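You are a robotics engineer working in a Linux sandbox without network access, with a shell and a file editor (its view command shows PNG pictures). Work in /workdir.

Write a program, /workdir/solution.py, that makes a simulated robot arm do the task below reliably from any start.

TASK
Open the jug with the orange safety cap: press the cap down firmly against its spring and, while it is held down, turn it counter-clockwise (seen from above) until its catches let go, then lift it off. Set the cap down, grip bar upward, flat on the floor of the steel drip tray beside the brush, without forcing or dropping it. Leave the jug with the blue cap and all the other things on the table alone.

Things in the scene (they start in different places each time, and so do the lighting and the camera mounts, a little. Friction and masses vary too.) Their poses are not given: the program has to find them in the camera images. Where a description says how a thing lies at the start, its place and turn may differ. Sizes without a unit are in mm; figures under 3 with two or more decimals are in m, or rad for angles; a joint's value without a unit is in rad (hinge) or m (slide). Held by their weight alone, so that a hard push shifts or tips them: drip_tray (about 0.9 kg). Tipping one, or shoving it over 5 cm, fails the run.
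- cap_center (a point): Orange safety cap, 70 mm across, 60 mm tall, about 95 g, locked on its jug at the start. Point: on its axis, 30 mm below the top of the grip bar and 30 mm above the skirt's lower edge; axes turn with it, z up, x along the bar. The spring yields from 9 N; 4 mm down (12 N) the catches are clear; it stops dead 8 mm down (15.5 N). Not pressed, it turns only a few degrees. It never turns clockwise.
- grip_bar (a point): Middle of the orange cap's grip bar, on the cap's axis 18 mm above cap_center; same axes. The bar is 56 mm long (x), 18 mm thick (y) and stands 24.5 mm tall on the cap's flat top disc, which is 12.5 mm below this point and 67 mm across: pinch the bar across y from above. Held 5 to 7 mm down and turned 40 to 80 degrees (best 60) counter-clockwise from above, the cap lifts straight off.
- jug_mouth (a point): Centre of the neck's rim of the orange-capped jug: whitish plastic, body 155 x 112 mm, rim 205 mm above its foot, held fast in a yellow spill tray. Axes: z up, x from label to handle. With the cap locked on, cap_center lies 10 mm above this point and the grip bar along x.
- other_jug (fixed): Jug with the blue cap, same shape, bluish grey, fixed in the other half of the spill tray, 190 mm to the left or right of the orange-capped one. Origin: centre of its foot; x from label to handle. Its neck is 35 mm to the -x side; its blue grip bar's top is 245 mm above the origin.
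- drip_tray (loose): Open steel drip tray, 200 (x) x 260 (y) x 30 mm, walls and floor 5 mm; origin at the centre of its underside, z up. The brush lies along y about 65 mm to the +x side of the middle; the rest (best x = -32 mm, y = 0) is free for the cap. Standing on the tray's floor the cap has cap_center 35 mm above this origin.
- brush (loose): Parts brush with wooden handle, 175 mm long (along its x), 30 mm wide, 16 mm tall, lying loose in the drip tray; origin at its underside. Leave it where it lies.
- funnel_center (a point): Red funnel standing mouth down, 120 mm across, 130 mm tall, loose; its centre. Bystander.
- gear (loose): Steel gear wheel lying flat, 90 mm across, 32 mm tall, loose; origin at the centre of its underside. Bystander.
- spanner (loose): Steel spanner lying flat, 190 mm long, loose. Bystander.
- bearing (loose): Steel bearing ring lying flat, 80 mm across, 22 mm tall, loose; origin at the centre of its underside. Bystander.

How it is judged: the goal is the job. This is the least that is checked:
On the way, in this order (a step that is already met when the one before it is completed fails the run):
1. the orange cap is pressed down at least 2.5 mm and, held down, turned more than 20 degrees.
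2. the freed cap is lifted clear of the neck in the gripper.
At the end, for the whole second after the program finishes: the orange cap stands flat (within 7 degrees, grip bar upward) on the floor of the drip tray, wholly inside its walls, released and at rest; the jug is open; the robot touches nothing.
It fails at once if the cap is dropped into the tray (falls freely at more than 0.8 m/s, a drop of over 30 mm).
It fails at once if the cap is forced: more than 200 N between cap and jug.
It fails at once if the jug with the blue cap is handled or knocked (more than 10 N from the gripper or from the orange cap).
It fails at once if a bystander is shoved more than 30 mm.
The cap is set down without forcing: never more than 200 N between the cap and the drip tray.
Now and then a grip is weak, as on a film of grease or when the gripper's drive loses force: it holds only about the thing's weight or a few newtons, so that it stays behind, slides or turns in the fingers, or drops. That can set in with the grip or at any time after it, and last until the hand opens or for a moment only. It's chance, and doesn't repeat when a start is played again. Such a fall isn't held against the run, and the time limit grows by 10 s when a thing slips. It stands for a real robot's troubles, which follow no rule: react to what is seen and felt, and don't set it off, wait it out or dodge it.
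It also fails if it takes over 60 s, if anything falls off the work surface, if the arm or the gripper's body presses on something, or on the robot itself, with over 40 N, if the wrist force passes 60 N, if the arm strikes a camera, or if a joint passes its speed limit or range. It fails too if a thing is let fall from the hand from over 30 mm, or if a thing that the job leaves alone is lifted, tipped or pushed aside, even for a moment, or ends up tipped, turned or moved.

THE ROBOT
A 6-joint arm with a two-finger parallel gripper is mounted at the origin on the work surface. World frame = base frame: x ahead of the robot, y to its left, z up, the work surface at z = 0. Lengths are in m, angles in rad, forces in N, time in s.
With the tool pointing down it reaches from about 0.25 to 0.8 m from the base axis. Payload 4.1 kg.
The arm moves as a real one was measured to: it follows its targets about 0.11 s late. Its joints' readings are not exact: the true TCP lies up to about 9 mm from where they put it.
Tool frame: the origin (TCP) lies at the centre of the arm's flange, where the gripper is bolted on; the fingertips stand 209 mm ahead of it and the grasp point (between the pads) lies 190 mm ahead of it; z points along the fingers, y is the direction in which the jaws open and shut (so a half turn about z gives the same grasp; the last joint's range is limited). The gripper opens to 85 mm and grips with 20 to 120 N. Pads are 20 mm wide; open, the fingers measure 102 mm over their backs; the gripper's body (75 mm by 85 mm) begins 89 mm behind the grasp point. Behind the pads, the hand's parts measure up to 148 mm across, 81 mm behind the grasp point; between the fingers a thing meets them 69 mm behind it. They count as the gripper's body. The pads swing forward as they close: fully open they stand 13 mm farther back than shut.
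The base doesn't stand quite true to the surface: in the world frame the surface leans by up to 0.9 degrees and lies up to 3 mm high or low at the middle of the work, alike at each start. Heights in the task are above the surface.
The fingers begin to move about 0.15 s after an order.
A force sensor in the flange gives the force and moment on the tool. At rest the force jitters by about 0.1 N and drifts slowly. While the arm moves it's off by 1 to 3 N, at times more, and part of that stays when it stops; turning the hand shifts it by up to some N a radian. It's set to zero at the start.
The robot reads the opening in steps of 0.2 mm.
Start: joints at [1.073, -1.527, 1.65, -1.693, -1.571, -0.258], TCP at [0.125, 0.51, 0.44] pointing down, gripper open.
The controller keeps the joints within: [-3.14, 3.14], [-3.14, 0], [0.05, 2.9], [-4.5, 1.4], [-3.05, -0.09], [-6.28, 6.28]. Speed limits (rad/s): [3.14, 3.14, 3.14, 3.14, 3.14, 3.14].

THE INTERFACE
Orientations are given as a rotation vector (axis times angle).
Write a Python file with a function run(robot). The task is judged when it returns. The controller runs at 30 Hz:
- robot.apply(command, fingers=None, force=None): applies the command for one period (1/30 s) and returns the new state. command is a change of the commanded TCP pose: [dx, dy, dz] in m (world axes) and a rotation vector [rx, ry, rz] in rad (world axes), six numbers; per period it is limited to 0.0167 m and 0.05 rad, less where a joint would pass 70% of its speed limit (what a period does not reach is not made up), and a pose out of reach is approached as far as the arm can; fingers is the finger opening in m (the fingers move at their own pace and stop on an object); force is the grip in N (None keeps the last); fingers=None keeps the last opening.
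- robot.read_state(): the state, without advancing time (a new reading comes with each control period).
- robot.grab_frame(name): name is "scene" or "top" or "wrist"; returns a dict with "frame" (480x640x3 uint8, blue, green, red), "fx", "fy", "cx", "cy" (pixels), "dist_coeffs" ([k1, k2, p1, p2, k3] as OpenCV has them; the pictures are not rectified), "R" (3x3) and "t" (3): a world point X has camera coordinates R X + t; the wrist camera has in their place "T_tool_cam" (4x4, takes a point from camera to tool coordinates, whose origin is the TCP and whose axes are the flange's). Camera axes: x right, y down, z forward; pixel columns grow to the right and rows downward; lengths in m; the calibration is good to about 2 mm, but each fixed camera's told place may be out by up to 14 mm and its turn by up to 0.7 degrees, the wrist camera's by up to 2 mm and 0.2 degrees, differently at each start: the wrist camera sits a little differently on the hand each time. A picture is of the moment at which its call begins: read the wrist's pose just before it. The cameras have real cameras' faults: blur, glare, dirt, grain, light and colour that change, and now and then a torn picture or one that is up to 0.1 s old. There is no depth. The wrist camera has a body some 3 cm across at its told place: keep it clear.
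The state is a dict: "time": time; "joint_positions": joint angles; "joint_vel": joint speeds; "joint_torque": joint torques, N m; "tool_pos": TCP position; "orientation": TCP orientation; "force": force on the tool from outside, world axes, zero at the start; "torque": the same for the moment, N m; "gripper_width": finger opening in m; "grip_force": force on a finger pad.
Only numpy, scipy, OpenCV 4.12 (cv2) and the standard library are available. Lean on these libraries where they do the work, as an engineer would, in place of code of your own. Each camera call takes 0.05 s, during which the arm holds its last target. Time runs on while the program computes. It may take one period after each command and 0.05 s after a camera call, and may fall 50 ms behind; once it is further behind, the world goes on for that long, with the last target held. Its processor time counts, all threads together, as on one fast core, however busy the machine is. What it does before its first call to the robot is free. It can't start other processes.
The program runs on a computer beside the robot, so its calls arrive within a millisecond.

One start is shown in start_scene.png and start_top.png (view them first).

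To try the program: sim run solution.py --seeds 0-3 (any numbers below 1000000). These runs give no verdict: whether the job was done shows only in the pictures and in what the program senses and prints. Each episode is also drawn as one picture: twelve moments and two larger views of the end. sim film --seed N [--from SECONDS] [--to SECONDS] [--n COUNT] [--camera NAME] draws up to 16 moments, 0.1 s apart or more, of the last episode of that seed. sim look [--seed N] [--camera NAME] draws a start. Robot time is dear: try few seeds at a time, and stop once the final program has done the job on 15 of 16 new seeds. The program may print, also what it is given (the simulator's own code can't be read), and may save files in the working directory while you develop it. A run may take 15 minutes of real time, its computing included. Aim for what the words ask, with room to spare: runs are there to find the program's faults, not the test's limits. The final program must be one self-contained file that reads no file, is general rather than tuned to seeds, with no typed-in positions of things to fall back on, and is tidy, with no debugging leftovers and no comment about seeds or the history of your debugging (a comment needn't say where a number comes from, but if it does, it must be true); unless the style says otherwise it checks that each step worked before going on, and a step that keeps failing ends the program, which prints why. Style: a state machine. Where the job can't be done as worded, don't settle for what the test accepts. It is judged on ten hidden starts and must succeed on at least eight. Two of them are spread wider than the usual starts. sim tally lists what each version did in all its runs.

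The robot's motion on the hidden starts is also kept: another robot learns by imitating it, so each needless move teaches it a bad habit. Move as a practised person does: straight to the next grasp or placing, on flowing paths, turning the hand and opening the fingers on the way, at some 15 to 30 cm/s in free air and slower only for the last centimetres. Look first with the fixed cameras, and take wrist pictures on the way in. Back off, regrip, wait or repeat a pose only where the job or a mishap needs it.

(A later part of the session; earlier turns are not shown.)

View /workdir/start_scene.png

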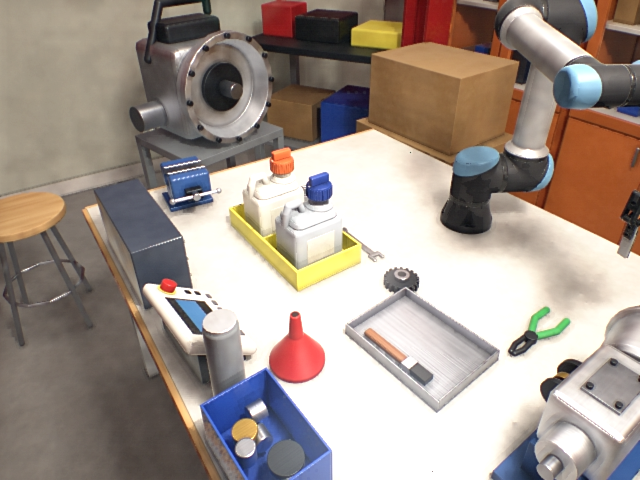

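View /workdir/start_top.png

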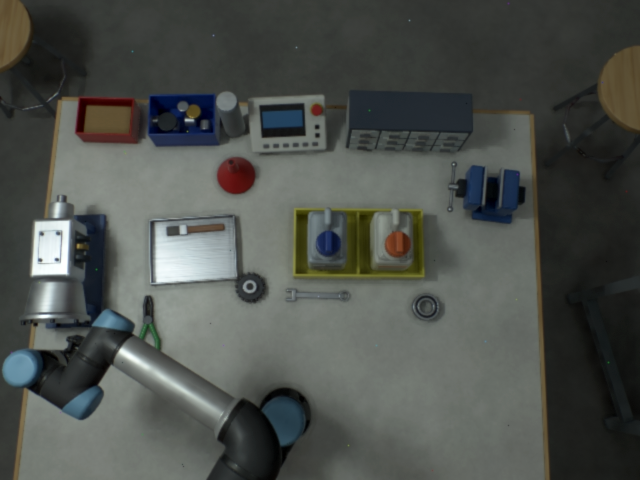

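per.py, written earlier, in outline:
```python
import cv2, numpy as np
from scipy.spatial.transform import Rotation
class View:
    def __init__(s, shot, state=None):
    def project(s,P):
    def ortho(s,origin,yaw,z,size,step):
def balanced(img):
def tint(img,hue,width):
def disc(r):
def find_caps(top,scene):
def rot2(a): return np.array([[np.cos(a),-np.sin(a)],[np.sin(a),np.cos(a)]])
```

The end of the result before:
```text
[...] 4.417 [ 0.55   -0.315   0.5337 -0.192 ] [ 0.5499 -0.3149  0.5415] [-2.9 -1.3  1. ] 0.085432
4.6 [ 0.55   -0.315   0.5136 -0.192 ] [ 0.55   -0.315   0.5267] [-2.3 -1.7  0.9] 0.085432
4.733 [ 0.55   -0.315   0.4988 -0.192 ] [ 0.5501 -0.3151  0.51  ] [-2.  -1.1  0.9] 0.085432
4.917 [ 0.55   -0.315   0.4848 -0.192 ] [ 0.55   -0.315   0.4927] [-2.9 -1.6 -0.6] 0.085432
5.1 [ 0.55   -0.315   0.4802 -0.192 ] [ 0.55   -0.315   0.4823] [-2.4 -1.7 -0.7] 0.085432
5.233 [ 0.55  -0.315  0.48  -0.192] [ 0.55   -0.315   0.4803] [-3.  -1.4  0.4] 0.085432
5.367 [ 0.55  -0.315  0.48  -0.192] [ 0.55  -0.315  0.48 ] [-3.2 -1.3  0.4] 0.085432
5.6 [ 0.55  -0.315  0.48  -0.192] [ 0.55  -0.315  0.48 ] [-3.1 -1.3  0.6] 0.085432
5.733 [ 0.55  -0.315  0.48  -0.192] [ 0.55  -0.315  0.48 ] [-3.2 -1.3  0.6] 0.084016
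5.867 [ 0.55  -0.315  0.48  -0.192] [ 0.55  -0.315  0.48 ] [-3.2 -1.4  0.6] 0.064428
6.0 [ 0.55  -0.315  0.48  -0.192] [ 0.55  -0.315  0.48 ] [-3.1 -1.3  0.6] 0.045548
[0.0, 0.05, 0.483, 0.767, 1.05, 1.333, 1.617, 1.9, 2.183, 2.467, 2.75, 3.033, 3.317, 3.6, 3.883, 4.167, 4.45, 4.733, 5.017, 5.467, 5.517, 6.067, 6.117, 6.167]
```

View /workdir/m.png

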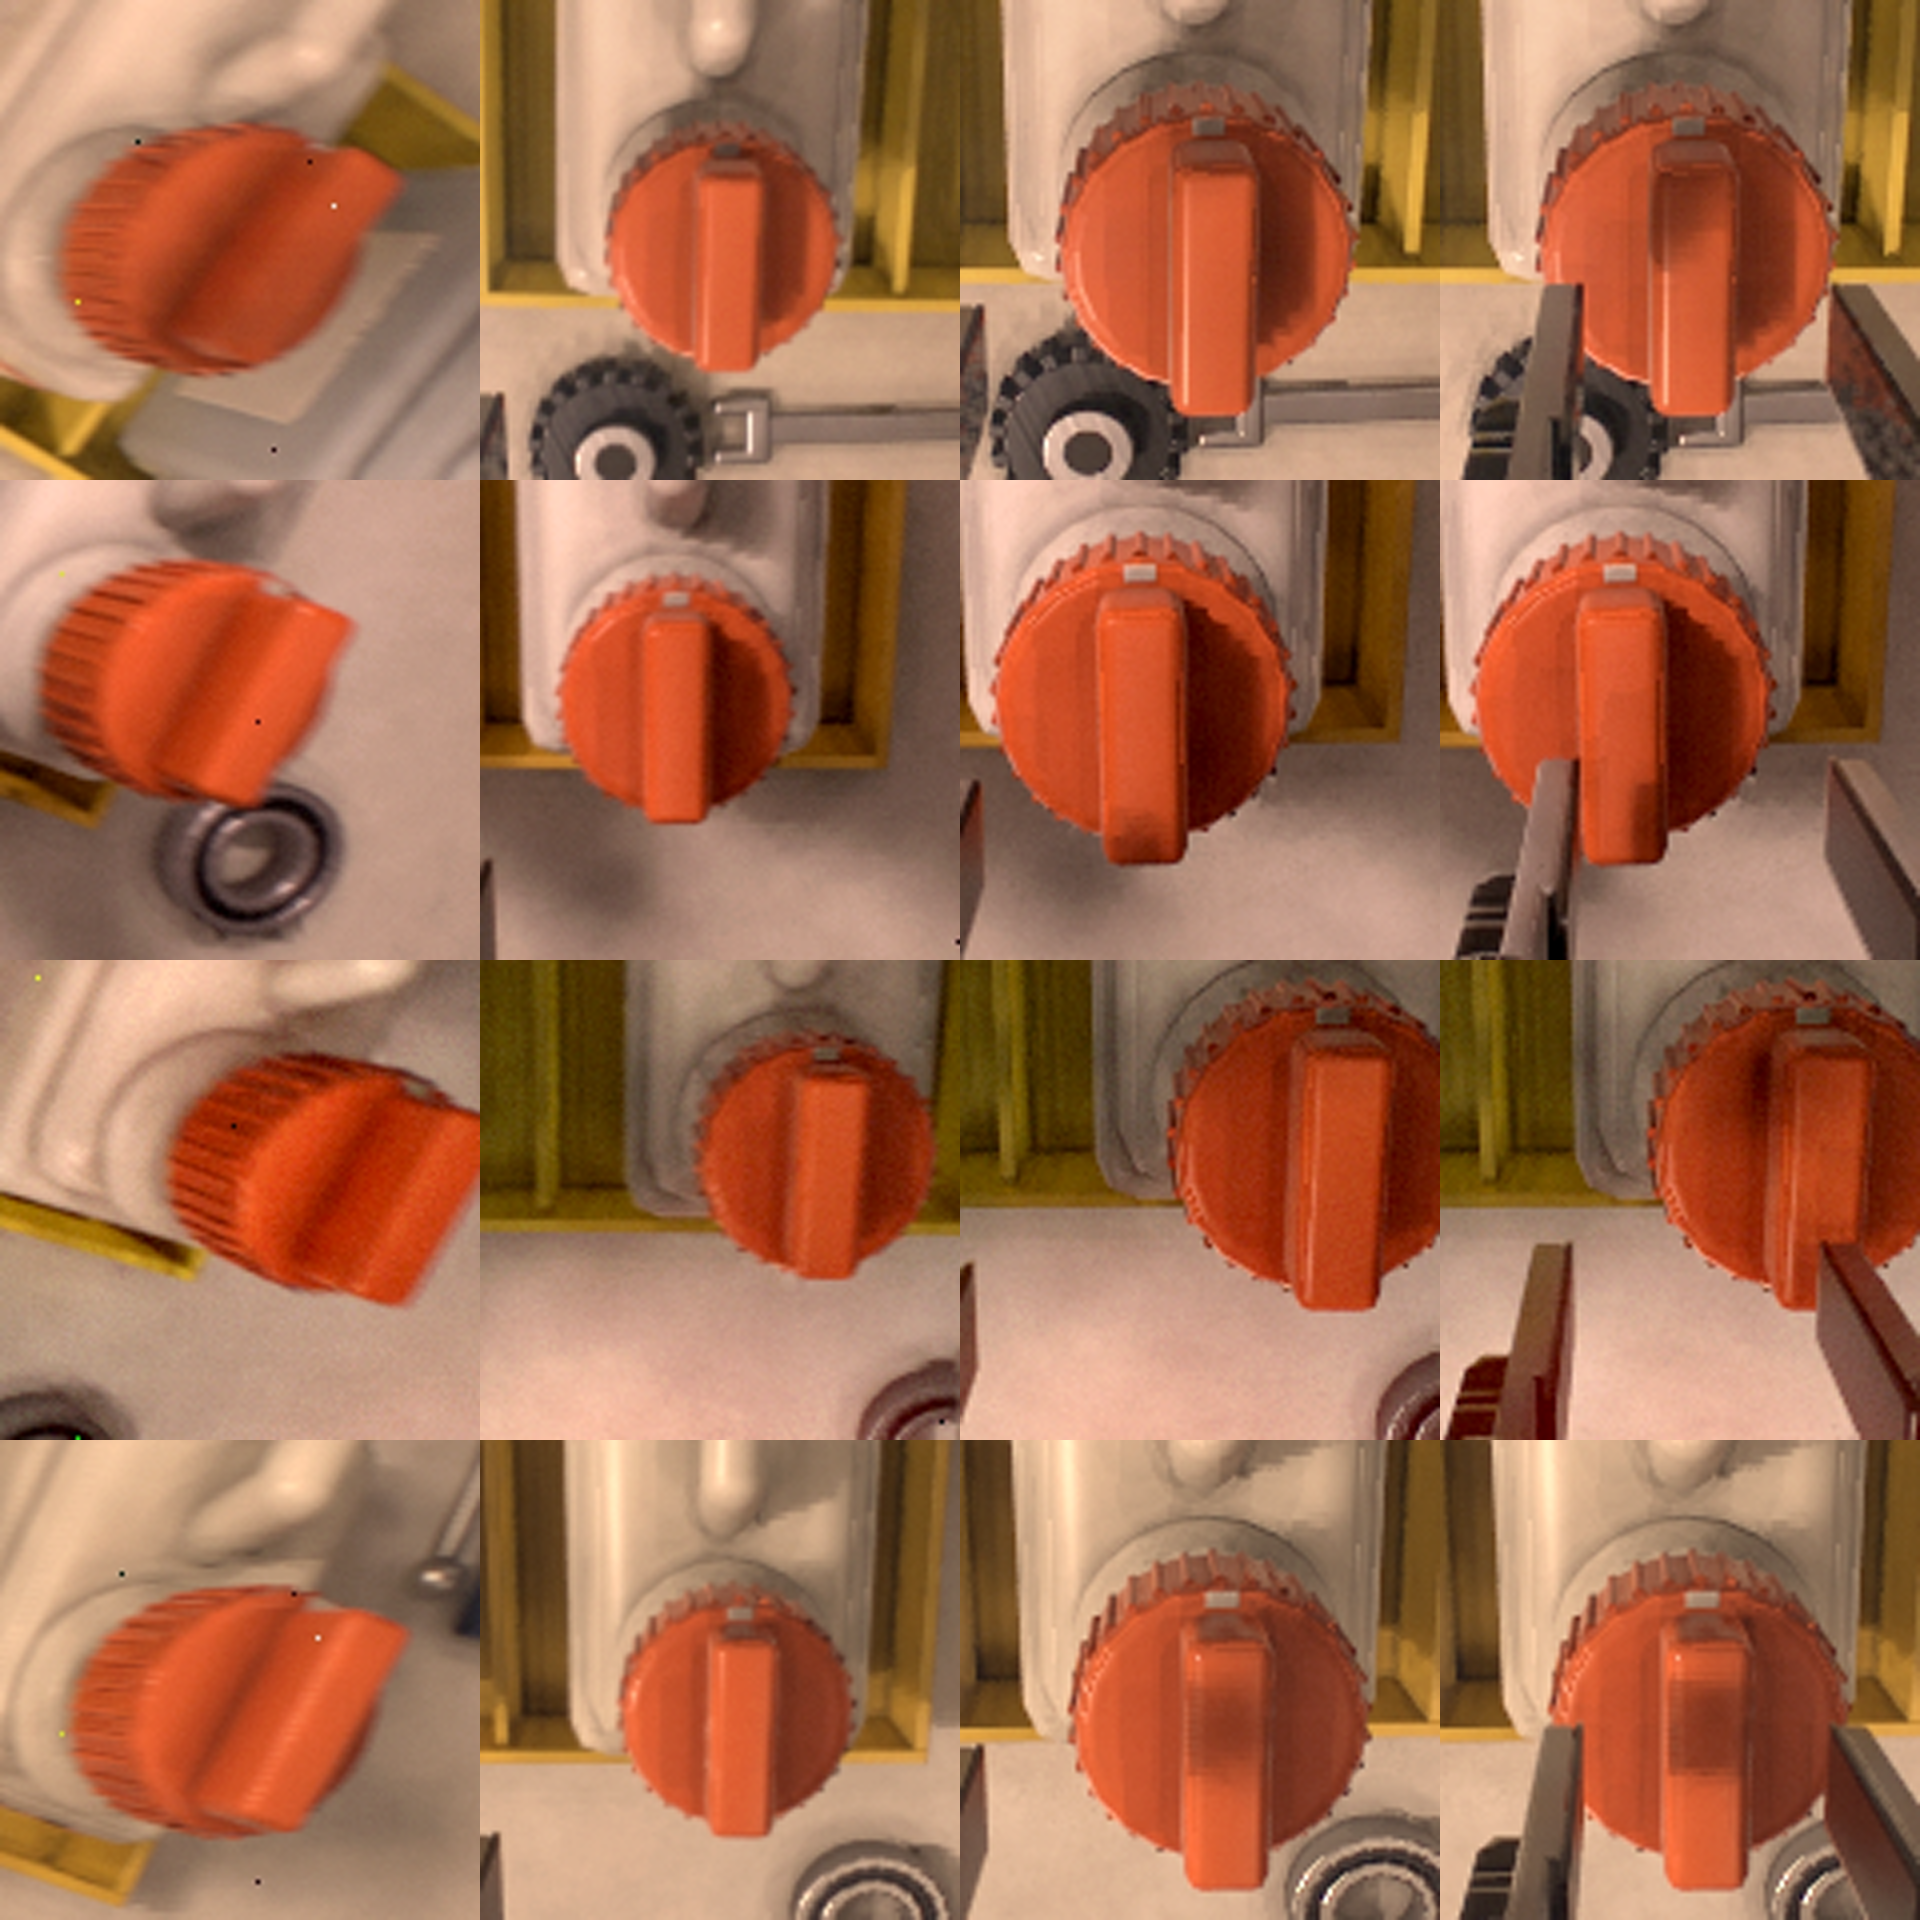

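```bash
cd /workdir; cat >> per.py <<'E'

from scipy.optimize import least_squares
_a=np.linspace(0,2*np.pi,36,endpoint=False)
def ring(r,z): return np.c_[r*np.cos(_a),r*np.sin(_a),np.full_like(_a,z)]
SKIRT=np.vstack([ring(.0345,-.03),ring(.0345,.003),ring(.0335,.0055)])
BAR=np.array([[x*a,y*b,z] for x in(-1,1) for y in(-1,1) for a,b,z in((.028,.009,.0055),(.028,.007,.028),(.026,.009,.028),(.026,.007,.03))])
def outside(pts,corners):
    h=corners[cv2.convexHull(corners.astype(np.float32),returnPoints=False)[:,0]]
    e=np.roll(h,-1,0)-h; n=e[:,::-1]*[1,-1]/np.linalg.norm(e,axis=1,keepdims=True)
    return (pts@n.T-(n*h).sum(1)).max(1)
def cap_outline(v,guess,reach):
    u=v.project(guess); scale=v.K[0,0]/np.linalg.norm(guess-v.eye); r=(0.05+reach)*scale
    lo=np.maximum(u-r,0).astype(int); hi=np.minimum(u+r,[640,480]).astype(int)
    if (hi-lo).min()<20: return None
    img=balanced(v.image)[lo[1]:hi[1],lo[0]:hi[0]]
    b,g,r_=cv2.split(cv2.GaussianBlur(img,(0,0),.6))
    red=(r_-g)/(r_+g+b+5)
    level=cv2.blur(red,(int(.03*scale),)*2).max()
    red=cv2.resize(red,None,fx=2,fy=2)
    cs,_=cv2.findContours((red>.4*level).astype(np.uint8),cv2.RETR_EXTERNAL,cv2.CHAIN_APPROX_NONE)
    if not cs: return None
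    c=max(cs,key=cv2.contourArea)[:,0]
    c=c[np.linspace(0,len(c)-1,120).astype(int)]
    return (c+.5)/2-.5+lo
def fit_cap(v,guess,yaw,reach=.03):
    c=cap_outline(v,guess,reach)
    if c is None: return None
    ray=v.R.T@np.linalg.inv(v.K)@[*c.mean(0),1]; p0=v.eye+ray*(guess[2]-v.eye[2])/ray[2]
    def res(x):
        Rz=np.eye(3); Rz[:2,:2]=rot2(x[3])
        d=np.minimum(outside(c,v.project(SKIRT+x[:3])),outside(c,v.project(BAR@Rz.T+x[:3])))
        return np.r_[d,(x[3]-yaw)*5]
    f=least_squares(res,[*p0,yaw],loss='cauchy',f_scale=1.,x_scale=[.001,.001,.003,.05],max_nfev=15,xtol=1e-4,ftol=1e-3)
    return f.x,np.mean(np.abs(f.fun)<1.5),c
def bar_yaw(v,p):
    n=81; step=.001
    o=v.ortho(p[:2]-step*(n-1)/2,0,p[2]+.029,(n,n),step).astype(np.float32)
    g=np.log(o.sum(2)+10)
    def score(a):
        M=cv2.getRotationMatrix2D((40,40),np.degrees(a),1)
        w=cv2.warpAffine(g,M,(n,n))[:,18:63]
        e=np.abs(np.clip(np.gradient(w,axis=0),-.06,.06).mean(1))
        return e[28:35].max()+e[46:53].max()+ .5*np.linalg.norm(e[26:55])
    A=np.radians(np.arange(-90,90,3.)); S=np.array([score(a) for a in A]); a=A[S.argmax()]
    B=a+np.radians(np.arange(-4,4.1,1)); T=np.array([score(b) for b in B]); w=np.maximum(T-T.mean(),0)
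    return (B*w).sum()/w.sum(), S.max()/S[np.abs((A-a+np.pi/2)%np.pi-np.pi/2)>.3].max()

def fit_tray(v,pose,reach):
    g=np.log(cv2.GaussianBlur(v.image,(0,0),.8).astype(np.float32).sum(2)+15)
    step=.002; off=np.arange(-reach,reach+step/2,step); off2=np.r_[off[0]-step,off,off[-1]+step]
    half=np.array([.1,.13]); best=None
    for yaw in pose[2]+np.radians(np.arange(-4.5,4.6,1.5)):
        R=rot2(yaw); shift=[];sc=[]
        for ax in (0,1):
            along=np.linspace(-.8,.8,24)*half[1-ax]; prof=[]
            for sg in(-1,1):
                facing=sg*(R.T@(v.eye[:2]-pose[:2]))[ax]>half[ax]
                tot=0
                for inset,z,wt in((0,0 if facing else .03,1),(.005,.03,.4)):
                    L=np.zeros((len(off2),len(along),2)); L[...,ax]=(sg*(half[ax]-inset)+off2)[:,None]; L[...,1-ax]=along
                    P=np.dstack([L@R.T+pose[:2],np.full(L.shape[:2],z)])
                    u=v.project(P).astype(np.float32)
                    s=cv2.remap(g,u,None,cv2.INTER_LINEAR,borderMode=cv2.BORDER_REPLICATE)
                    tot=tot+wt*np.abs(np.clip(s[2:]-s[:-2],-.3,.3).mean(1))
                prof.append(cv2.blur(tot[:,None],(1,3))[:,0])
            pr=np.sqrt(prof[0]*prof[1]); shift.append(off[pr.argmax()]); sc.append(pr.max())
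        if best is None or np.prod(sc)>best[1]**2: best=(np.r_[pose[:2]+R@shift,yaw],np.sqrt(np.prod(sc)))
    return best
E
cat > t4.py <<'E'
import pickle,glob,time
from per import *
np.set_printoptions(precision=1,suppress=True,linewidth=150)
rows=[]
for f in sorted(glob.glob('data/e1_*')):
    d=pickle.load(open(f,'rb')); w=[p for p in d['pics'] if p[0]=='wrist']; print('cap',d['cap'][0]*1000,np.degrees(d['cap'][1]))
    for p in w[-11:]:
        v=View(p[1],p[2]); t=time.process_time(); x,q,c=fit_cap(v,np.r_[d['cap'][0],.222],d['cap'][1]); t1=time.process_time()-t; y,k=bar_yaw(v,x[:3]); t2=time.process_time()-t
        print('  ',p[2]['tool_pos']*1000,x[:3]*1000,'%.1f q%.2f yaw %.1f %.1f  %.3f %.3f'%(np.degrees(x[3]),q,np.degrees(y),k,t1,t2))
    pose=np.r_[d['tray'][1],d['tray'][2]]; print('tray',pose*[1e3,1e3,57.3])
    for p in w[1:12]:
        v=View(p[1],p[2]); t=time.process_time(); x,q=fit_tray(v,pose,.04); print('  ',p[2]['time'].__round__(2),x*[1e3,1e3,57.3],'%.2f %.3f'%(q,time.process_time()-t),v.project([*pose[:2],0]))
E
python3 t4.py
```

```text
cap [495.  15.] -11.888658039627991
   [326.5 240.8 550. ] [497.9   0.9 204.4] -17.0 q0.98 yaw -9.7 1.5  0.033 0.044
   [372.3 179.6 550. ] [496.2   3.9 204.5] -17.6 q0.91 yaw -12.3 1.3  0.028 0.038
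   [418.1 118.4 550.1] [493.5   7.8 206.9] -15.8 q0.98 yaw -13.8 1.7  0.029 0.038
   [463.1  58.1 550. ] [490.7  12.5 210. ] -14.1 q0.89 yaw -13.8 2.1  0.020 0.031
   [491.2  20.2 549.5] [489.   15.2 208.6] -12.9 q0.97 yaw -11.9 2.2  0.022 0.032
   [495.  15. 538.] [487.8  15.8 207.9] -11.9 q0.83 yaw -12.0 2.6  0.023 0.034
   [495.1  15.  508.4] [487.7  15.4 210.2] -12.0 q0.83 yaw -12.0 2.6  0.020 0.031
   [495.   15.  484.7] [488.5  15.2 212.9] -11.8 q0.81 yaw -12.1 2.5  0.022 0.033
   [495.  15. 480.] [488.7  15.1 213.2] -11.9 q0.76 yaw -12.0 2.5  0.021 0.031
   [495.  15. 480.] [488.7  15.1 213.2] -11.8 q0.78 yaw -12.0 2.5  0.022 0.032
   [495.  15. 480.] [488.1  15.2 212.9] -11.8 q0.65 yaw -12.2 2.0  0.024 0.035
tray [374.8 333.5 -10. ]
   0.76 [353.7 358.3  -7. ] 0.18 0.022 [481.2 254. ]
   1.04 [353.5 356.3  -7. ] 0.23 0.019 [440.8 206.6]
   1.32 [358.9 351.6  -7. ] 0.23 0.020 [394.2 174.6]
   1.61 [362.6 349.1  -7. ] 0.27 0.020 [346.2 160.2]
   1.89 [364.6 348.9  -7. ] 0.28 0.020 [296.7 163.7]
   2.17 [375.3 353.6  -7. ] 0.29 0.019 [252.  184.1]
   2.46 [376.8 349.4  -7. ] 0.28 0.019 [217.7 218.4]
   2.74 [366.9 350.6  -7. ] 0.27 0.019 [198. 261.]
   3.02 [380.1 326.9  -7. ] 0.20 0.019 [193.1 290. ]
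   3.31 [381.6 322.6  -7. ] 0.18 0.019 [190.4 296.6]
   3.59 [384.7 348.4  -7. ] 0.16 0.019 [183.6 303.2]
cap [ 445. -195.] 1.5481576989779662
   [327.5  64.6 550.1] [ 452.6 -193.7  208.3] 0.8 q0.71 yaw 0.8 2.1  0.028 0.039
   [359.1  -5.  550.1] [ 451.1 -190.2  210.4] 5.0 q0.67 yaw 5.7 1.7  0.023 0.033
   [390.7 -74.7 550.1] [ 449.8 -187.7  209.6] 0.8 q0.74 yaw 2.0 1.7  0.027 0.037
   [ 421.9 -143.5  550.1] [ 448.8 -184.5  221.2] -1545.5 q0.43 yaw 1.3 1.7  0.030 0.040
   [ 442.  -188.3  549.5] [ 446.  -181.4  207.5] 0.6 q0.91 yaw 2.9 2.2  0.019 0.029
   [ 445.  -195.   538.9] [ 445.6 -181.   208. ] 1.8 q0.88 yaw 3.2 2.3  0.024 0.034
   [ 445.  -195.   509.7] [ 445.2 -181.2  209.5] 1.4 q0.85 yaw 2.7 2.3  0.022 0.033
   [ 445.  -195.   485.3] [ 444.8 -181.4  210. ] 1.3 q0.75 yaw 3.1 1.9  0.023 0.033
   [ 445. -195.  480.] [ 444.2 -181.4  209.4] 1.8 q0.69 yaw 2.1 2.0  0.025 0.035
   [ 445. -195.  480.] [ 444.4 -181.6  209.8] 1.1 q0.70 yaw 2.6 2.1  0.027 0.037
   [ 445. -195.  480.] [ 444.4 -181.5  210. ] -5.6 q0.58 yaw 3.1 1.7  0.025 0.035
tray [457.3 341.2   2. ]
   0.74 [455.9 381.2   2. ] 0.23 0.021 [530.6 237.3]
   1.02 [446.1 374.8   2. ] 0.20 0.020 [491.  183.4]
   1.31 [449.1 363.1   0.5] 0.24 0.020 [447.2 138.2]
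   1.59 [468.6 361.6   2. ] 0.27 0.020 [401.6 101.9]
   1.88 [448.6 352.7   3.5] 0.24 0.020 [347.8  76.6]
   2.16 [453.1 347.    2. ] 0.22 0.020 [287.9  64.9]
   2.44 [454.6 361.1   2. ] 0.24 0.020 [226.3  68.1]
   2.73 [458.6 361.2   2. ] 0.28 0.019 [167.7  86.2]
   3.01 [458.7 359.2   2. ] 0.29 0.020 [116.3 117.8]
   3.29 [459.8 327.3   2. ] 0.14 0.020 [ 75.9 159.4]
   3.58 [455.9 357.1   5. ] 0.07 0.020 [ 55.8 190.2]
cap [ 480. -275.] 11.00354085174951
   [358.4  -5.3 550.1] [ 503.2 -314.   209.8] 5.8 q0.78 yaw 10.3 1.6  0.024 0.034
   [389.9 -75.1 550.1] [ 502.  -314.2  206. ] 13.0 q0.82 yaw 9.5 2.0  0.018 0.028
   [ 421.4 -144.8  550.2] [ 500.2 -309.8  206.7] 9.8 q0.83 yaw 6.9 1.6  0.024 0.035
   [ 452.7 -214.2  550.2] [ 498.6 -303.8  212.2] 6.4 q0.92 yaw 8.9 1.7  0.019 0.030
   [ 475.4 -264.9  549.7] [ 496.6 -301.8  211.9] 6.9 q0.92 yaw 9.8 2.2  0.021 0.031
   [ 479.9 -274.9  541.7] [ 495.9 -301.   212.3] 8.2 q0.83 yaw 10.5 2.8  0.017 0.028
   [ 480.  -275.1  514.2] [ 495.6 -301.7  213. ] 7.6 q0.82 yaw 10.4 2.6  0.020 0.030
   [ 480.  -275.   487.4] [ 495.4 -301.7  213.9] 8.4 q0.77 yaw 10.4 1.9  0.020 0.030
   [ 480. -275.  480.] [ 495.  -302.1  213.3] 8.3 q0.70 yaw 10.4 2.4  0.020 0.030
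   [ 480. -275.  480.] [ 495.2 -301.9  213.7] 8.7 q0.64 yaw 10.4 2.0  0.019 0.029
   [ 480. -275.  480.] [ 493.7 -303.6  207.8] 13.1 q0.45 yaw 10.5 1.7  0.022 0.032
tray [387.6 290.7 -10. ]
   0.74 [393.6 267.3 -10. ] 0.12 0.020 [492.6 277.1]
   1.02 [396.  281.1 -10. ] 0.27 0.020 [460.4 229.3]
   1.31 [396.  279.3  -8.5] 0.29 0.020 [426.  188.8]
   1.59 [407.2 275.  -10. ] 0.34 0.020 [391.2 156.2]
   1.88 [405.2 275.4 -10. ] 0.32 0.020 [350.  130.4]
   2.16 [402.5 271.8 -10. ] 0.30 0.020 [302.9 112.6]
   2.44 [406.1 269.1 -10. ] 0.29 0.020 [252.1 104.1]
   2.73 [406.1 269.1 -10. ] 0.28 0.019 [200.2 105.7]
   3.01 [406.1 269.1 -10. ] 0.28 0.020 [149.9 117.6]
   3.29 [406.1 269.1 -10. ] 0.27 0.020 [103.7 139. ]
   3.58 [399.2 247.5 -11.5] 0.15 0.021 [ 64.1 168.7]
cap [ 550. -315.] -11.003540851749483
   [419.3 -60.8 550.1] [ 543.1 -327.9  216.5] -14.4 q0.93 yaw -9.9 1.1  0.022 0.032
   [ 454.4 -128.8  550.2] [ 542.1 -327.   212.9] -14.8 q0.95 yaw -11.0 2.1  0.023 0.033
   [ 489.4 -196.9  550.2] [ 540.4 -324.2  211.7] -11.9 q0.85 yaw -11.6 2.1  0.021 0.031
   [ 524.  -264.2  550.2] [ 538.8 -320.   215.9] -16.6 q0.90 yaw -12.2 2.2  0.021 0.030
   [ 546.5 -308.4  549.5] [ 536.9 -317.1  211.6] -11.7 q0.98 yaw -11.0 2.6  0.016 0.026
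   [ 550.  -315.   539.1] [ 536.7 -316.6  212.2] -10.9 q0.98 yaw -11.1 2.9  0.017 0.027
   [ 550.1 -315.1  510. ] [ 536.4 -316.7  213.8] -11.0 q0.94 yaw -11.2 2.7  0.017 0.027
   [ 550.  -315.   485.4] [ 536.4 -316.8  215.2] -10.8 q0.91 yaw -11.0 2.8  0.018 0.028
   [ 550. -315.  480.] [ 536.6 -316.9  215.8] -10.7 q0.87 yaw -11.1 2.4  0.016 0.027
   [ 550. -315.  480.] [ 536.6 -316.9  215.7] -10.7 q0.87 yaw -11.0 2.4  0.019 0.029
   [ 550. -315.  480.] [ 536.6 -317.   216.3] -11.0 q0.62 yaw -10.9 2.5  0.020 0.029
tray [394.9 365.2  -6. ]
   0.77 [372.2 383.   -4.5] 0.21 0.020 [490.8 235.7]
   1.05 [372.  377.7  -6. ] 0.25 0.020 [451.4 188.3]
   1.33 [373.8 375.5  -6. ] 0.29 0.020 [408.4 150.1]
   1.62 [374.5 381.4  -6. ] 0.26 0.019 [363.5 121.5]
   1.9 [378.  380.6  -4.5] 0.22 0.019 [312.3 103.8]
   2.18 [380.2 382.4  -4.5] 0.19 0.019 [257.3  98.6]
   2.47 [388.4 380.   -6. ] 0.17 0.020 [202.3 106.9]
   2.75 [384.6 344.2  -6. ] 0.17 0.020 [151.3 127.9]
   3.03 [386.9 339.8  -4.5] 0.20 0.020 [107.8 160.1]
   3.32 [386.4 333.8  -4.5] 0.19 0.019 [ 74.4 201. ]
   3.6 [388.3 357.7  -4.5] 0.07 0.020 [ 52.3 247.8]
```

```bash
cd /workdir; cat > t5.py <<'E'
import pickle,glob,time
from per import *
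rows=[]
for f in sorted(glob.glob('data/e1_*')):
    d=pickle.load(open(f,'rb')); w=[p for p in d['pics'] if p[0]=='wrist']; r=[]
    for i in (-7,-2):
        v=View(w[i][1],w[i][2]); x,q,c=fit_cap(v,np.r_[d['cap'][0],.222],d['cap'][1]); u=v.project(x[:3]).astype(int)-[50,46]
        im=v.image[u[1]:u[1]+100,u[0]:u[0]+100].astype(float); im=np.clip(im*240/np.percentile(im,99),0,255).astype(np.uint8)
        im=cv2.resize(im,None,fx=5,fy=5,interpolation=cv2.INTER_CUBIC)
        Rz=np.eye(3); Rz[:2,:2]=rot2(x[3])
        for p in c: cv2.circle(im,tuple(((p-u+.5)*5).astype(int)),1,(0,255,0),-1)
        for p in v.project(np.vstack([SKIRT,BAR@Rz.T])+x[:3]): cv2.circle(im,tuple(((p-u+.5)*5).astype(int)),1,(255,0,0),-1)
        r.append(im)
    rows.append(np.vstack(r))
cv2.imwrite('m.png',np.hstack(rows))
E
python3 t5.py
```

View /workdir/m.png

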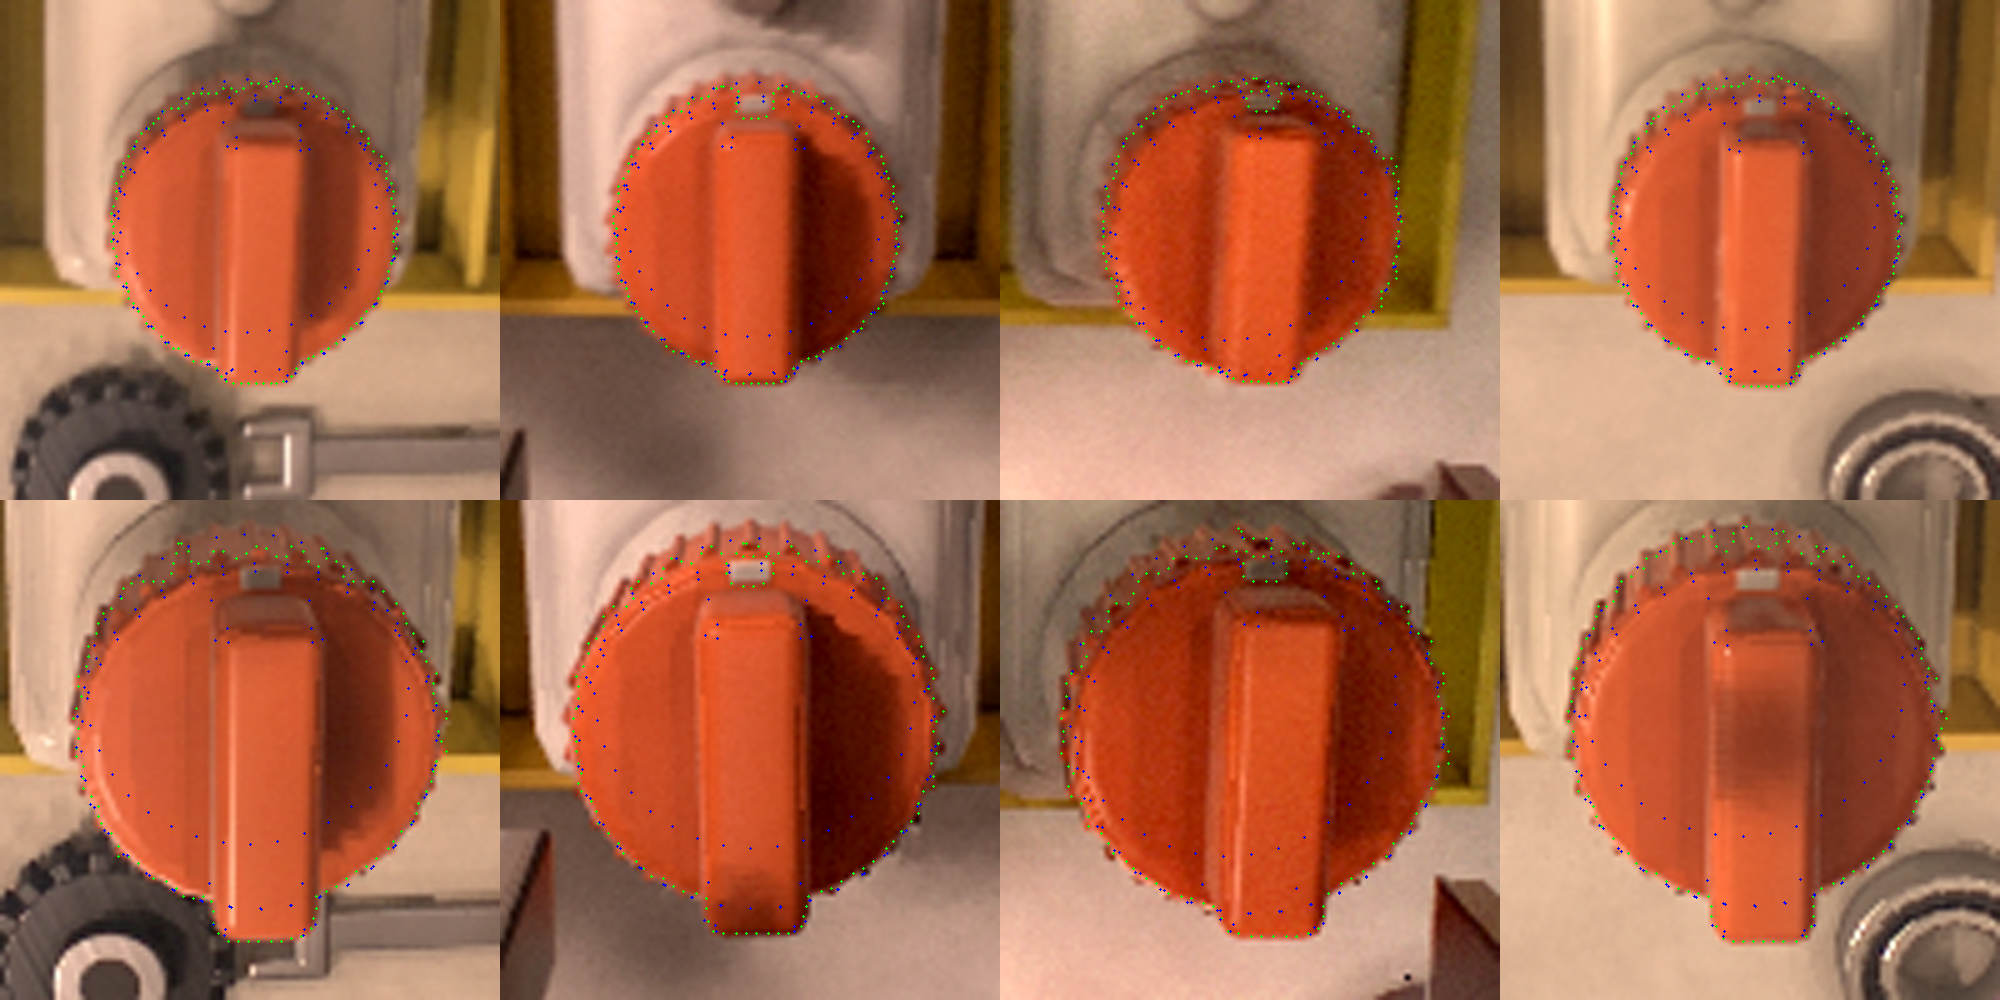

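```bash
cd /workdir; cat >> per.py <<'E'

DISC=np.vstack([ring(.0345,.000),ring(.0335,.0055)])
def fit_cap(v,guess,yaw=None,reach=.03):
    c=cap_outline(v,guess,reach)
    if c is None: return None
    mid=(c.max(0)+c.min(0))/2
    ray=v.R.T@np.linalg.inv(v.K)@[*mid,1]; p0=v.eye+ray*(guess[2]+.003-v.eye[2])/ray[2]-[0,0,.003]
    yaw,k=bar_yaw(v,p0)
    foot=v.project(p0-[0,0,.03])-v.project(p0); foot/=np.linalg.norm(foot)
    c=c[(c-mid)@foot<.35*np.linalg.norm(c-mid,axis=1)]
    Rz=np.eye(3); Rz[:2,:2]=rot2(yaw); bar=BAR@Rz.T
    def res(x):
        return np.minimum(outside(c,v.project(DISC+x)),outside(c,v.project(bar+x)))
    f=least_squares(res,p0,loss='cauchy',f_scale=.7,x_scale=[.001,.001,.003],max_nfev=15,xtol=1e-4,ftol=1e-3)
    return np.r_[f.x,yaw],np.mean(np.abs(f.fun)<1.2),c
E
python3 t4.py | grep -E "q[01]|cap"
```

```text
cap [495.  15.] -11.888658039627991
   [326.5 240.8 550. ] [495.4   7.5 210.1] -10.6 q0.68 yaw -10.1 1.5  0.023 0.030
   [372.3 179.6 550. ] [493.8  12.1 214.1] -12.6 q0.76 yaw -12.7 1.4  0.021 0.029
   [418.1 118.4 550.1] [493.2  12.9 215.5] -13.3 q0.88 yaw -13.4 1.9  0.026 0.033
   [463.1  58.1 550. ] [491.9  14.1 215.9] -13.8 q0.93 yaw -13.9 2.1  0.022 0.029
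   [491.2  20.2 549.5] [490.6  15.4 212.9] -12.1 q1.00 yaw -12.2 2.3  0.022 0.030
   [495.  15. 538.] [490.8  15.6 214.8] -11.8 q1.00 yaw -11.8 2.7  0.022 0.029
   [495.1  15.  508.4] [490.4  15.3 215.5] -12.0 q0.99 yaw -12.0 2.6  0.021 0.028
   [495.   15.  484.7] [490.7  15.1 216.7] -12.1 q0.88 yaw -11.9 2.5  0.025 0.031
   [495.  15. 480.] [490.8  15.  216.6] -11.9 q0.88 yaw -12.0 2.5  0.025 0.032
   [495.  15. 480.] [490.9  15.  217.1] -11.9 q0.84 yaw -11.9 2.5  0.022 0.030
   [495.  15. 480.] [490.   14.9 215.8] -12.1 q0.68 yaw -12.2 1.9  0.021 0.028
cap [ 445. -195.] 1.5481576989779662
   [327.5  64.6 550.1] [ 448.3 -178.   222.7] 0.9 q0.58 yaw 0.7 2.1  0.023 0.030
   [359.1  -5.  550.1] [ 449.9 -179.4  220.6] 4.8 q0.59 yaw 4.7 1.8  0.020 0.027
   [390.7 -74.7 550.1] [ 449.9 -176.2  228.6] 2.6 q0.88 yaw 2.0 1.8  0.020 0.027
   [ 421.9 -143.5  550.1] [ 460.6 -172.4  264.1] 22.9 q0.30 yaw 1.5 1.8  0.021 0.029
   [ 442.  -188.3  549.5] [ 447.3 -181.1  211.6] 3.0 q1.00 yaw 3.0 2.3  0.021 0.028
   [ 445.  -195.   538.9] [ 446.9 -180.8  211.9] 3.1 q1.00 yaw 3.1 2.3  0.022 0.031
   [ 445.  -195.   509.7] [ 447.4 -181.   214.8] 2.8 q0.97 yaw 2.7 2.4  0.020 0.028
   [ 445.  -195.   485.3] [ 447.3 -181.2  215.1] 2.1 q0.97 yaw 2.8 2.1  0.024 0.031
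   [ 445. -195.  480.] [ 447.  -181.2  214.8] 2.5 q0.97 yaw 2.0 2.1  0.024 0.032
   [ 445. -195.  480.] [ 447.1 -181.4  214.9] 2.4 q0.97 yaw 1.9 2.1  0.026 0.033
   [ 445. -195.  480.] [ 446.8 -181.3  214.3] 2.2 q0.69 yaw 2.9 1.8  0.023 0.030
cap [ 480. -275.] 11.00354085174951
   [358.4  -5.3 550.1] [ 499.6 -300.4  214.4] 9.8 q0.49 yaw -26.0 1.2  0.031 0.040
   [389.9 -75.1 550.1] [ 499.1 -299.3  215.9] 9.2 q0.53 yaw 4.4 1.1  0.027 0.036
   [ 421.4 -144.8  550.2] [ 499.2 -299.2  219.6] 4.7 q0.82 yaw 5.9 1.5  0.025 0.035
   [ 452.7 -214.2  550.2] [ 499.4 -297.2  223.7] 8.9 q0.96 yaw 8.8 1.7  0.026 0.036
   [ 475.4 -264.9  549.7] [ 498.3 -299.3  218.9] 10.3 q0.92 yaw 10.2 2.2  0.023 0.032
   [ 479.9 -274.9  541.7] [ 498.2 -298.7  220. ] 10.2 q0.87 yaw 10.5 2.7  0.025 0.035
   [ 480.  -275.1  514.2] [ 497.8 -299.5  219.4] 10.7 q0.93 yaw 10.7 2.5  0.023 0.032
   [ 480.  -275.   487.4] [ 497.8 -299.4  219.9] 10.1 q0.96 yaw 10.3 2.3  0.023 0.032
   [ 480. -275.  480.] [ 497.9 -299.3  220.2] 10.3 q0.90 yaw 10.1 2.5  0.022 0.032
   [ 480. -275.  480.] [ 497.9 -299.2  220.4] 10.4 q0.94 yaw 10.4 2.0  0.023 0.032
   [ 480. -275.  480.] [ 450.2 -288.1  278.1] 43.4 q0.40 yaw -29.0 1.1  0.031 0.040
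cap [ 550. -315.] -11.003540851749483
   [419.3 -60.8 550.1] [ 542.1 -322.6  220.6] -13.1 q0.70 yaw -10.4 1.1  0.018 0.026
   [ 454.4 -128.8  550.2] [ 541.3 -318.6  222. ] -11.3 q0.78 yaw -11.1 2.0  0.019 0.027
   [ 489.4 -196.9  550.2] [ 541.2 -315.4  226.1] -11.5 q0.88 yaw -11.7 1.9  0.019 0.026
   [ 524.  -264.2  550.2] [ 540.5 -318.   221.3] -11.7 q0.84 yaw -12.0 2.3  0.019 0.027
   [ 546.5 -308.4  549.5] [ 539.4 -316.8  217.5] -11.0 q1.00 yaw -11.0 2.6  0.020 0.027
   [ 550.  -315.   539.1] [ 539.5 -316.6  218.2] -11.0 q1.00 yaw -11.0 2.9  0.018 0.025
   [ 550.1 -315.1  510. ] [ 540.  -316.8  220.3] -11.0 q1.00 yaw -11.0 2.7  0.015 0.022
   [ 550.  -315.   485.4] [ 539.5 -316.9  220.2] -10.7 q0.89 yaw -10.9 2.8  0.017 0.024
   [ 550. -315.  480.] [ 540. -317.  221.] -11.3 q0.87 yaw -10.8 2.3  0.017 0.024
   [ 550. -315.  480.] [ 539.9 -317.   221. ] -11.2 q0.88 yaw -10.7 2.3  0.018 0.026
   [ 550. -315.  480.] [ 537.8 -317.   217.4] -10.2 q0.42 yaw -10.8 2.4  0.021 0.028
```

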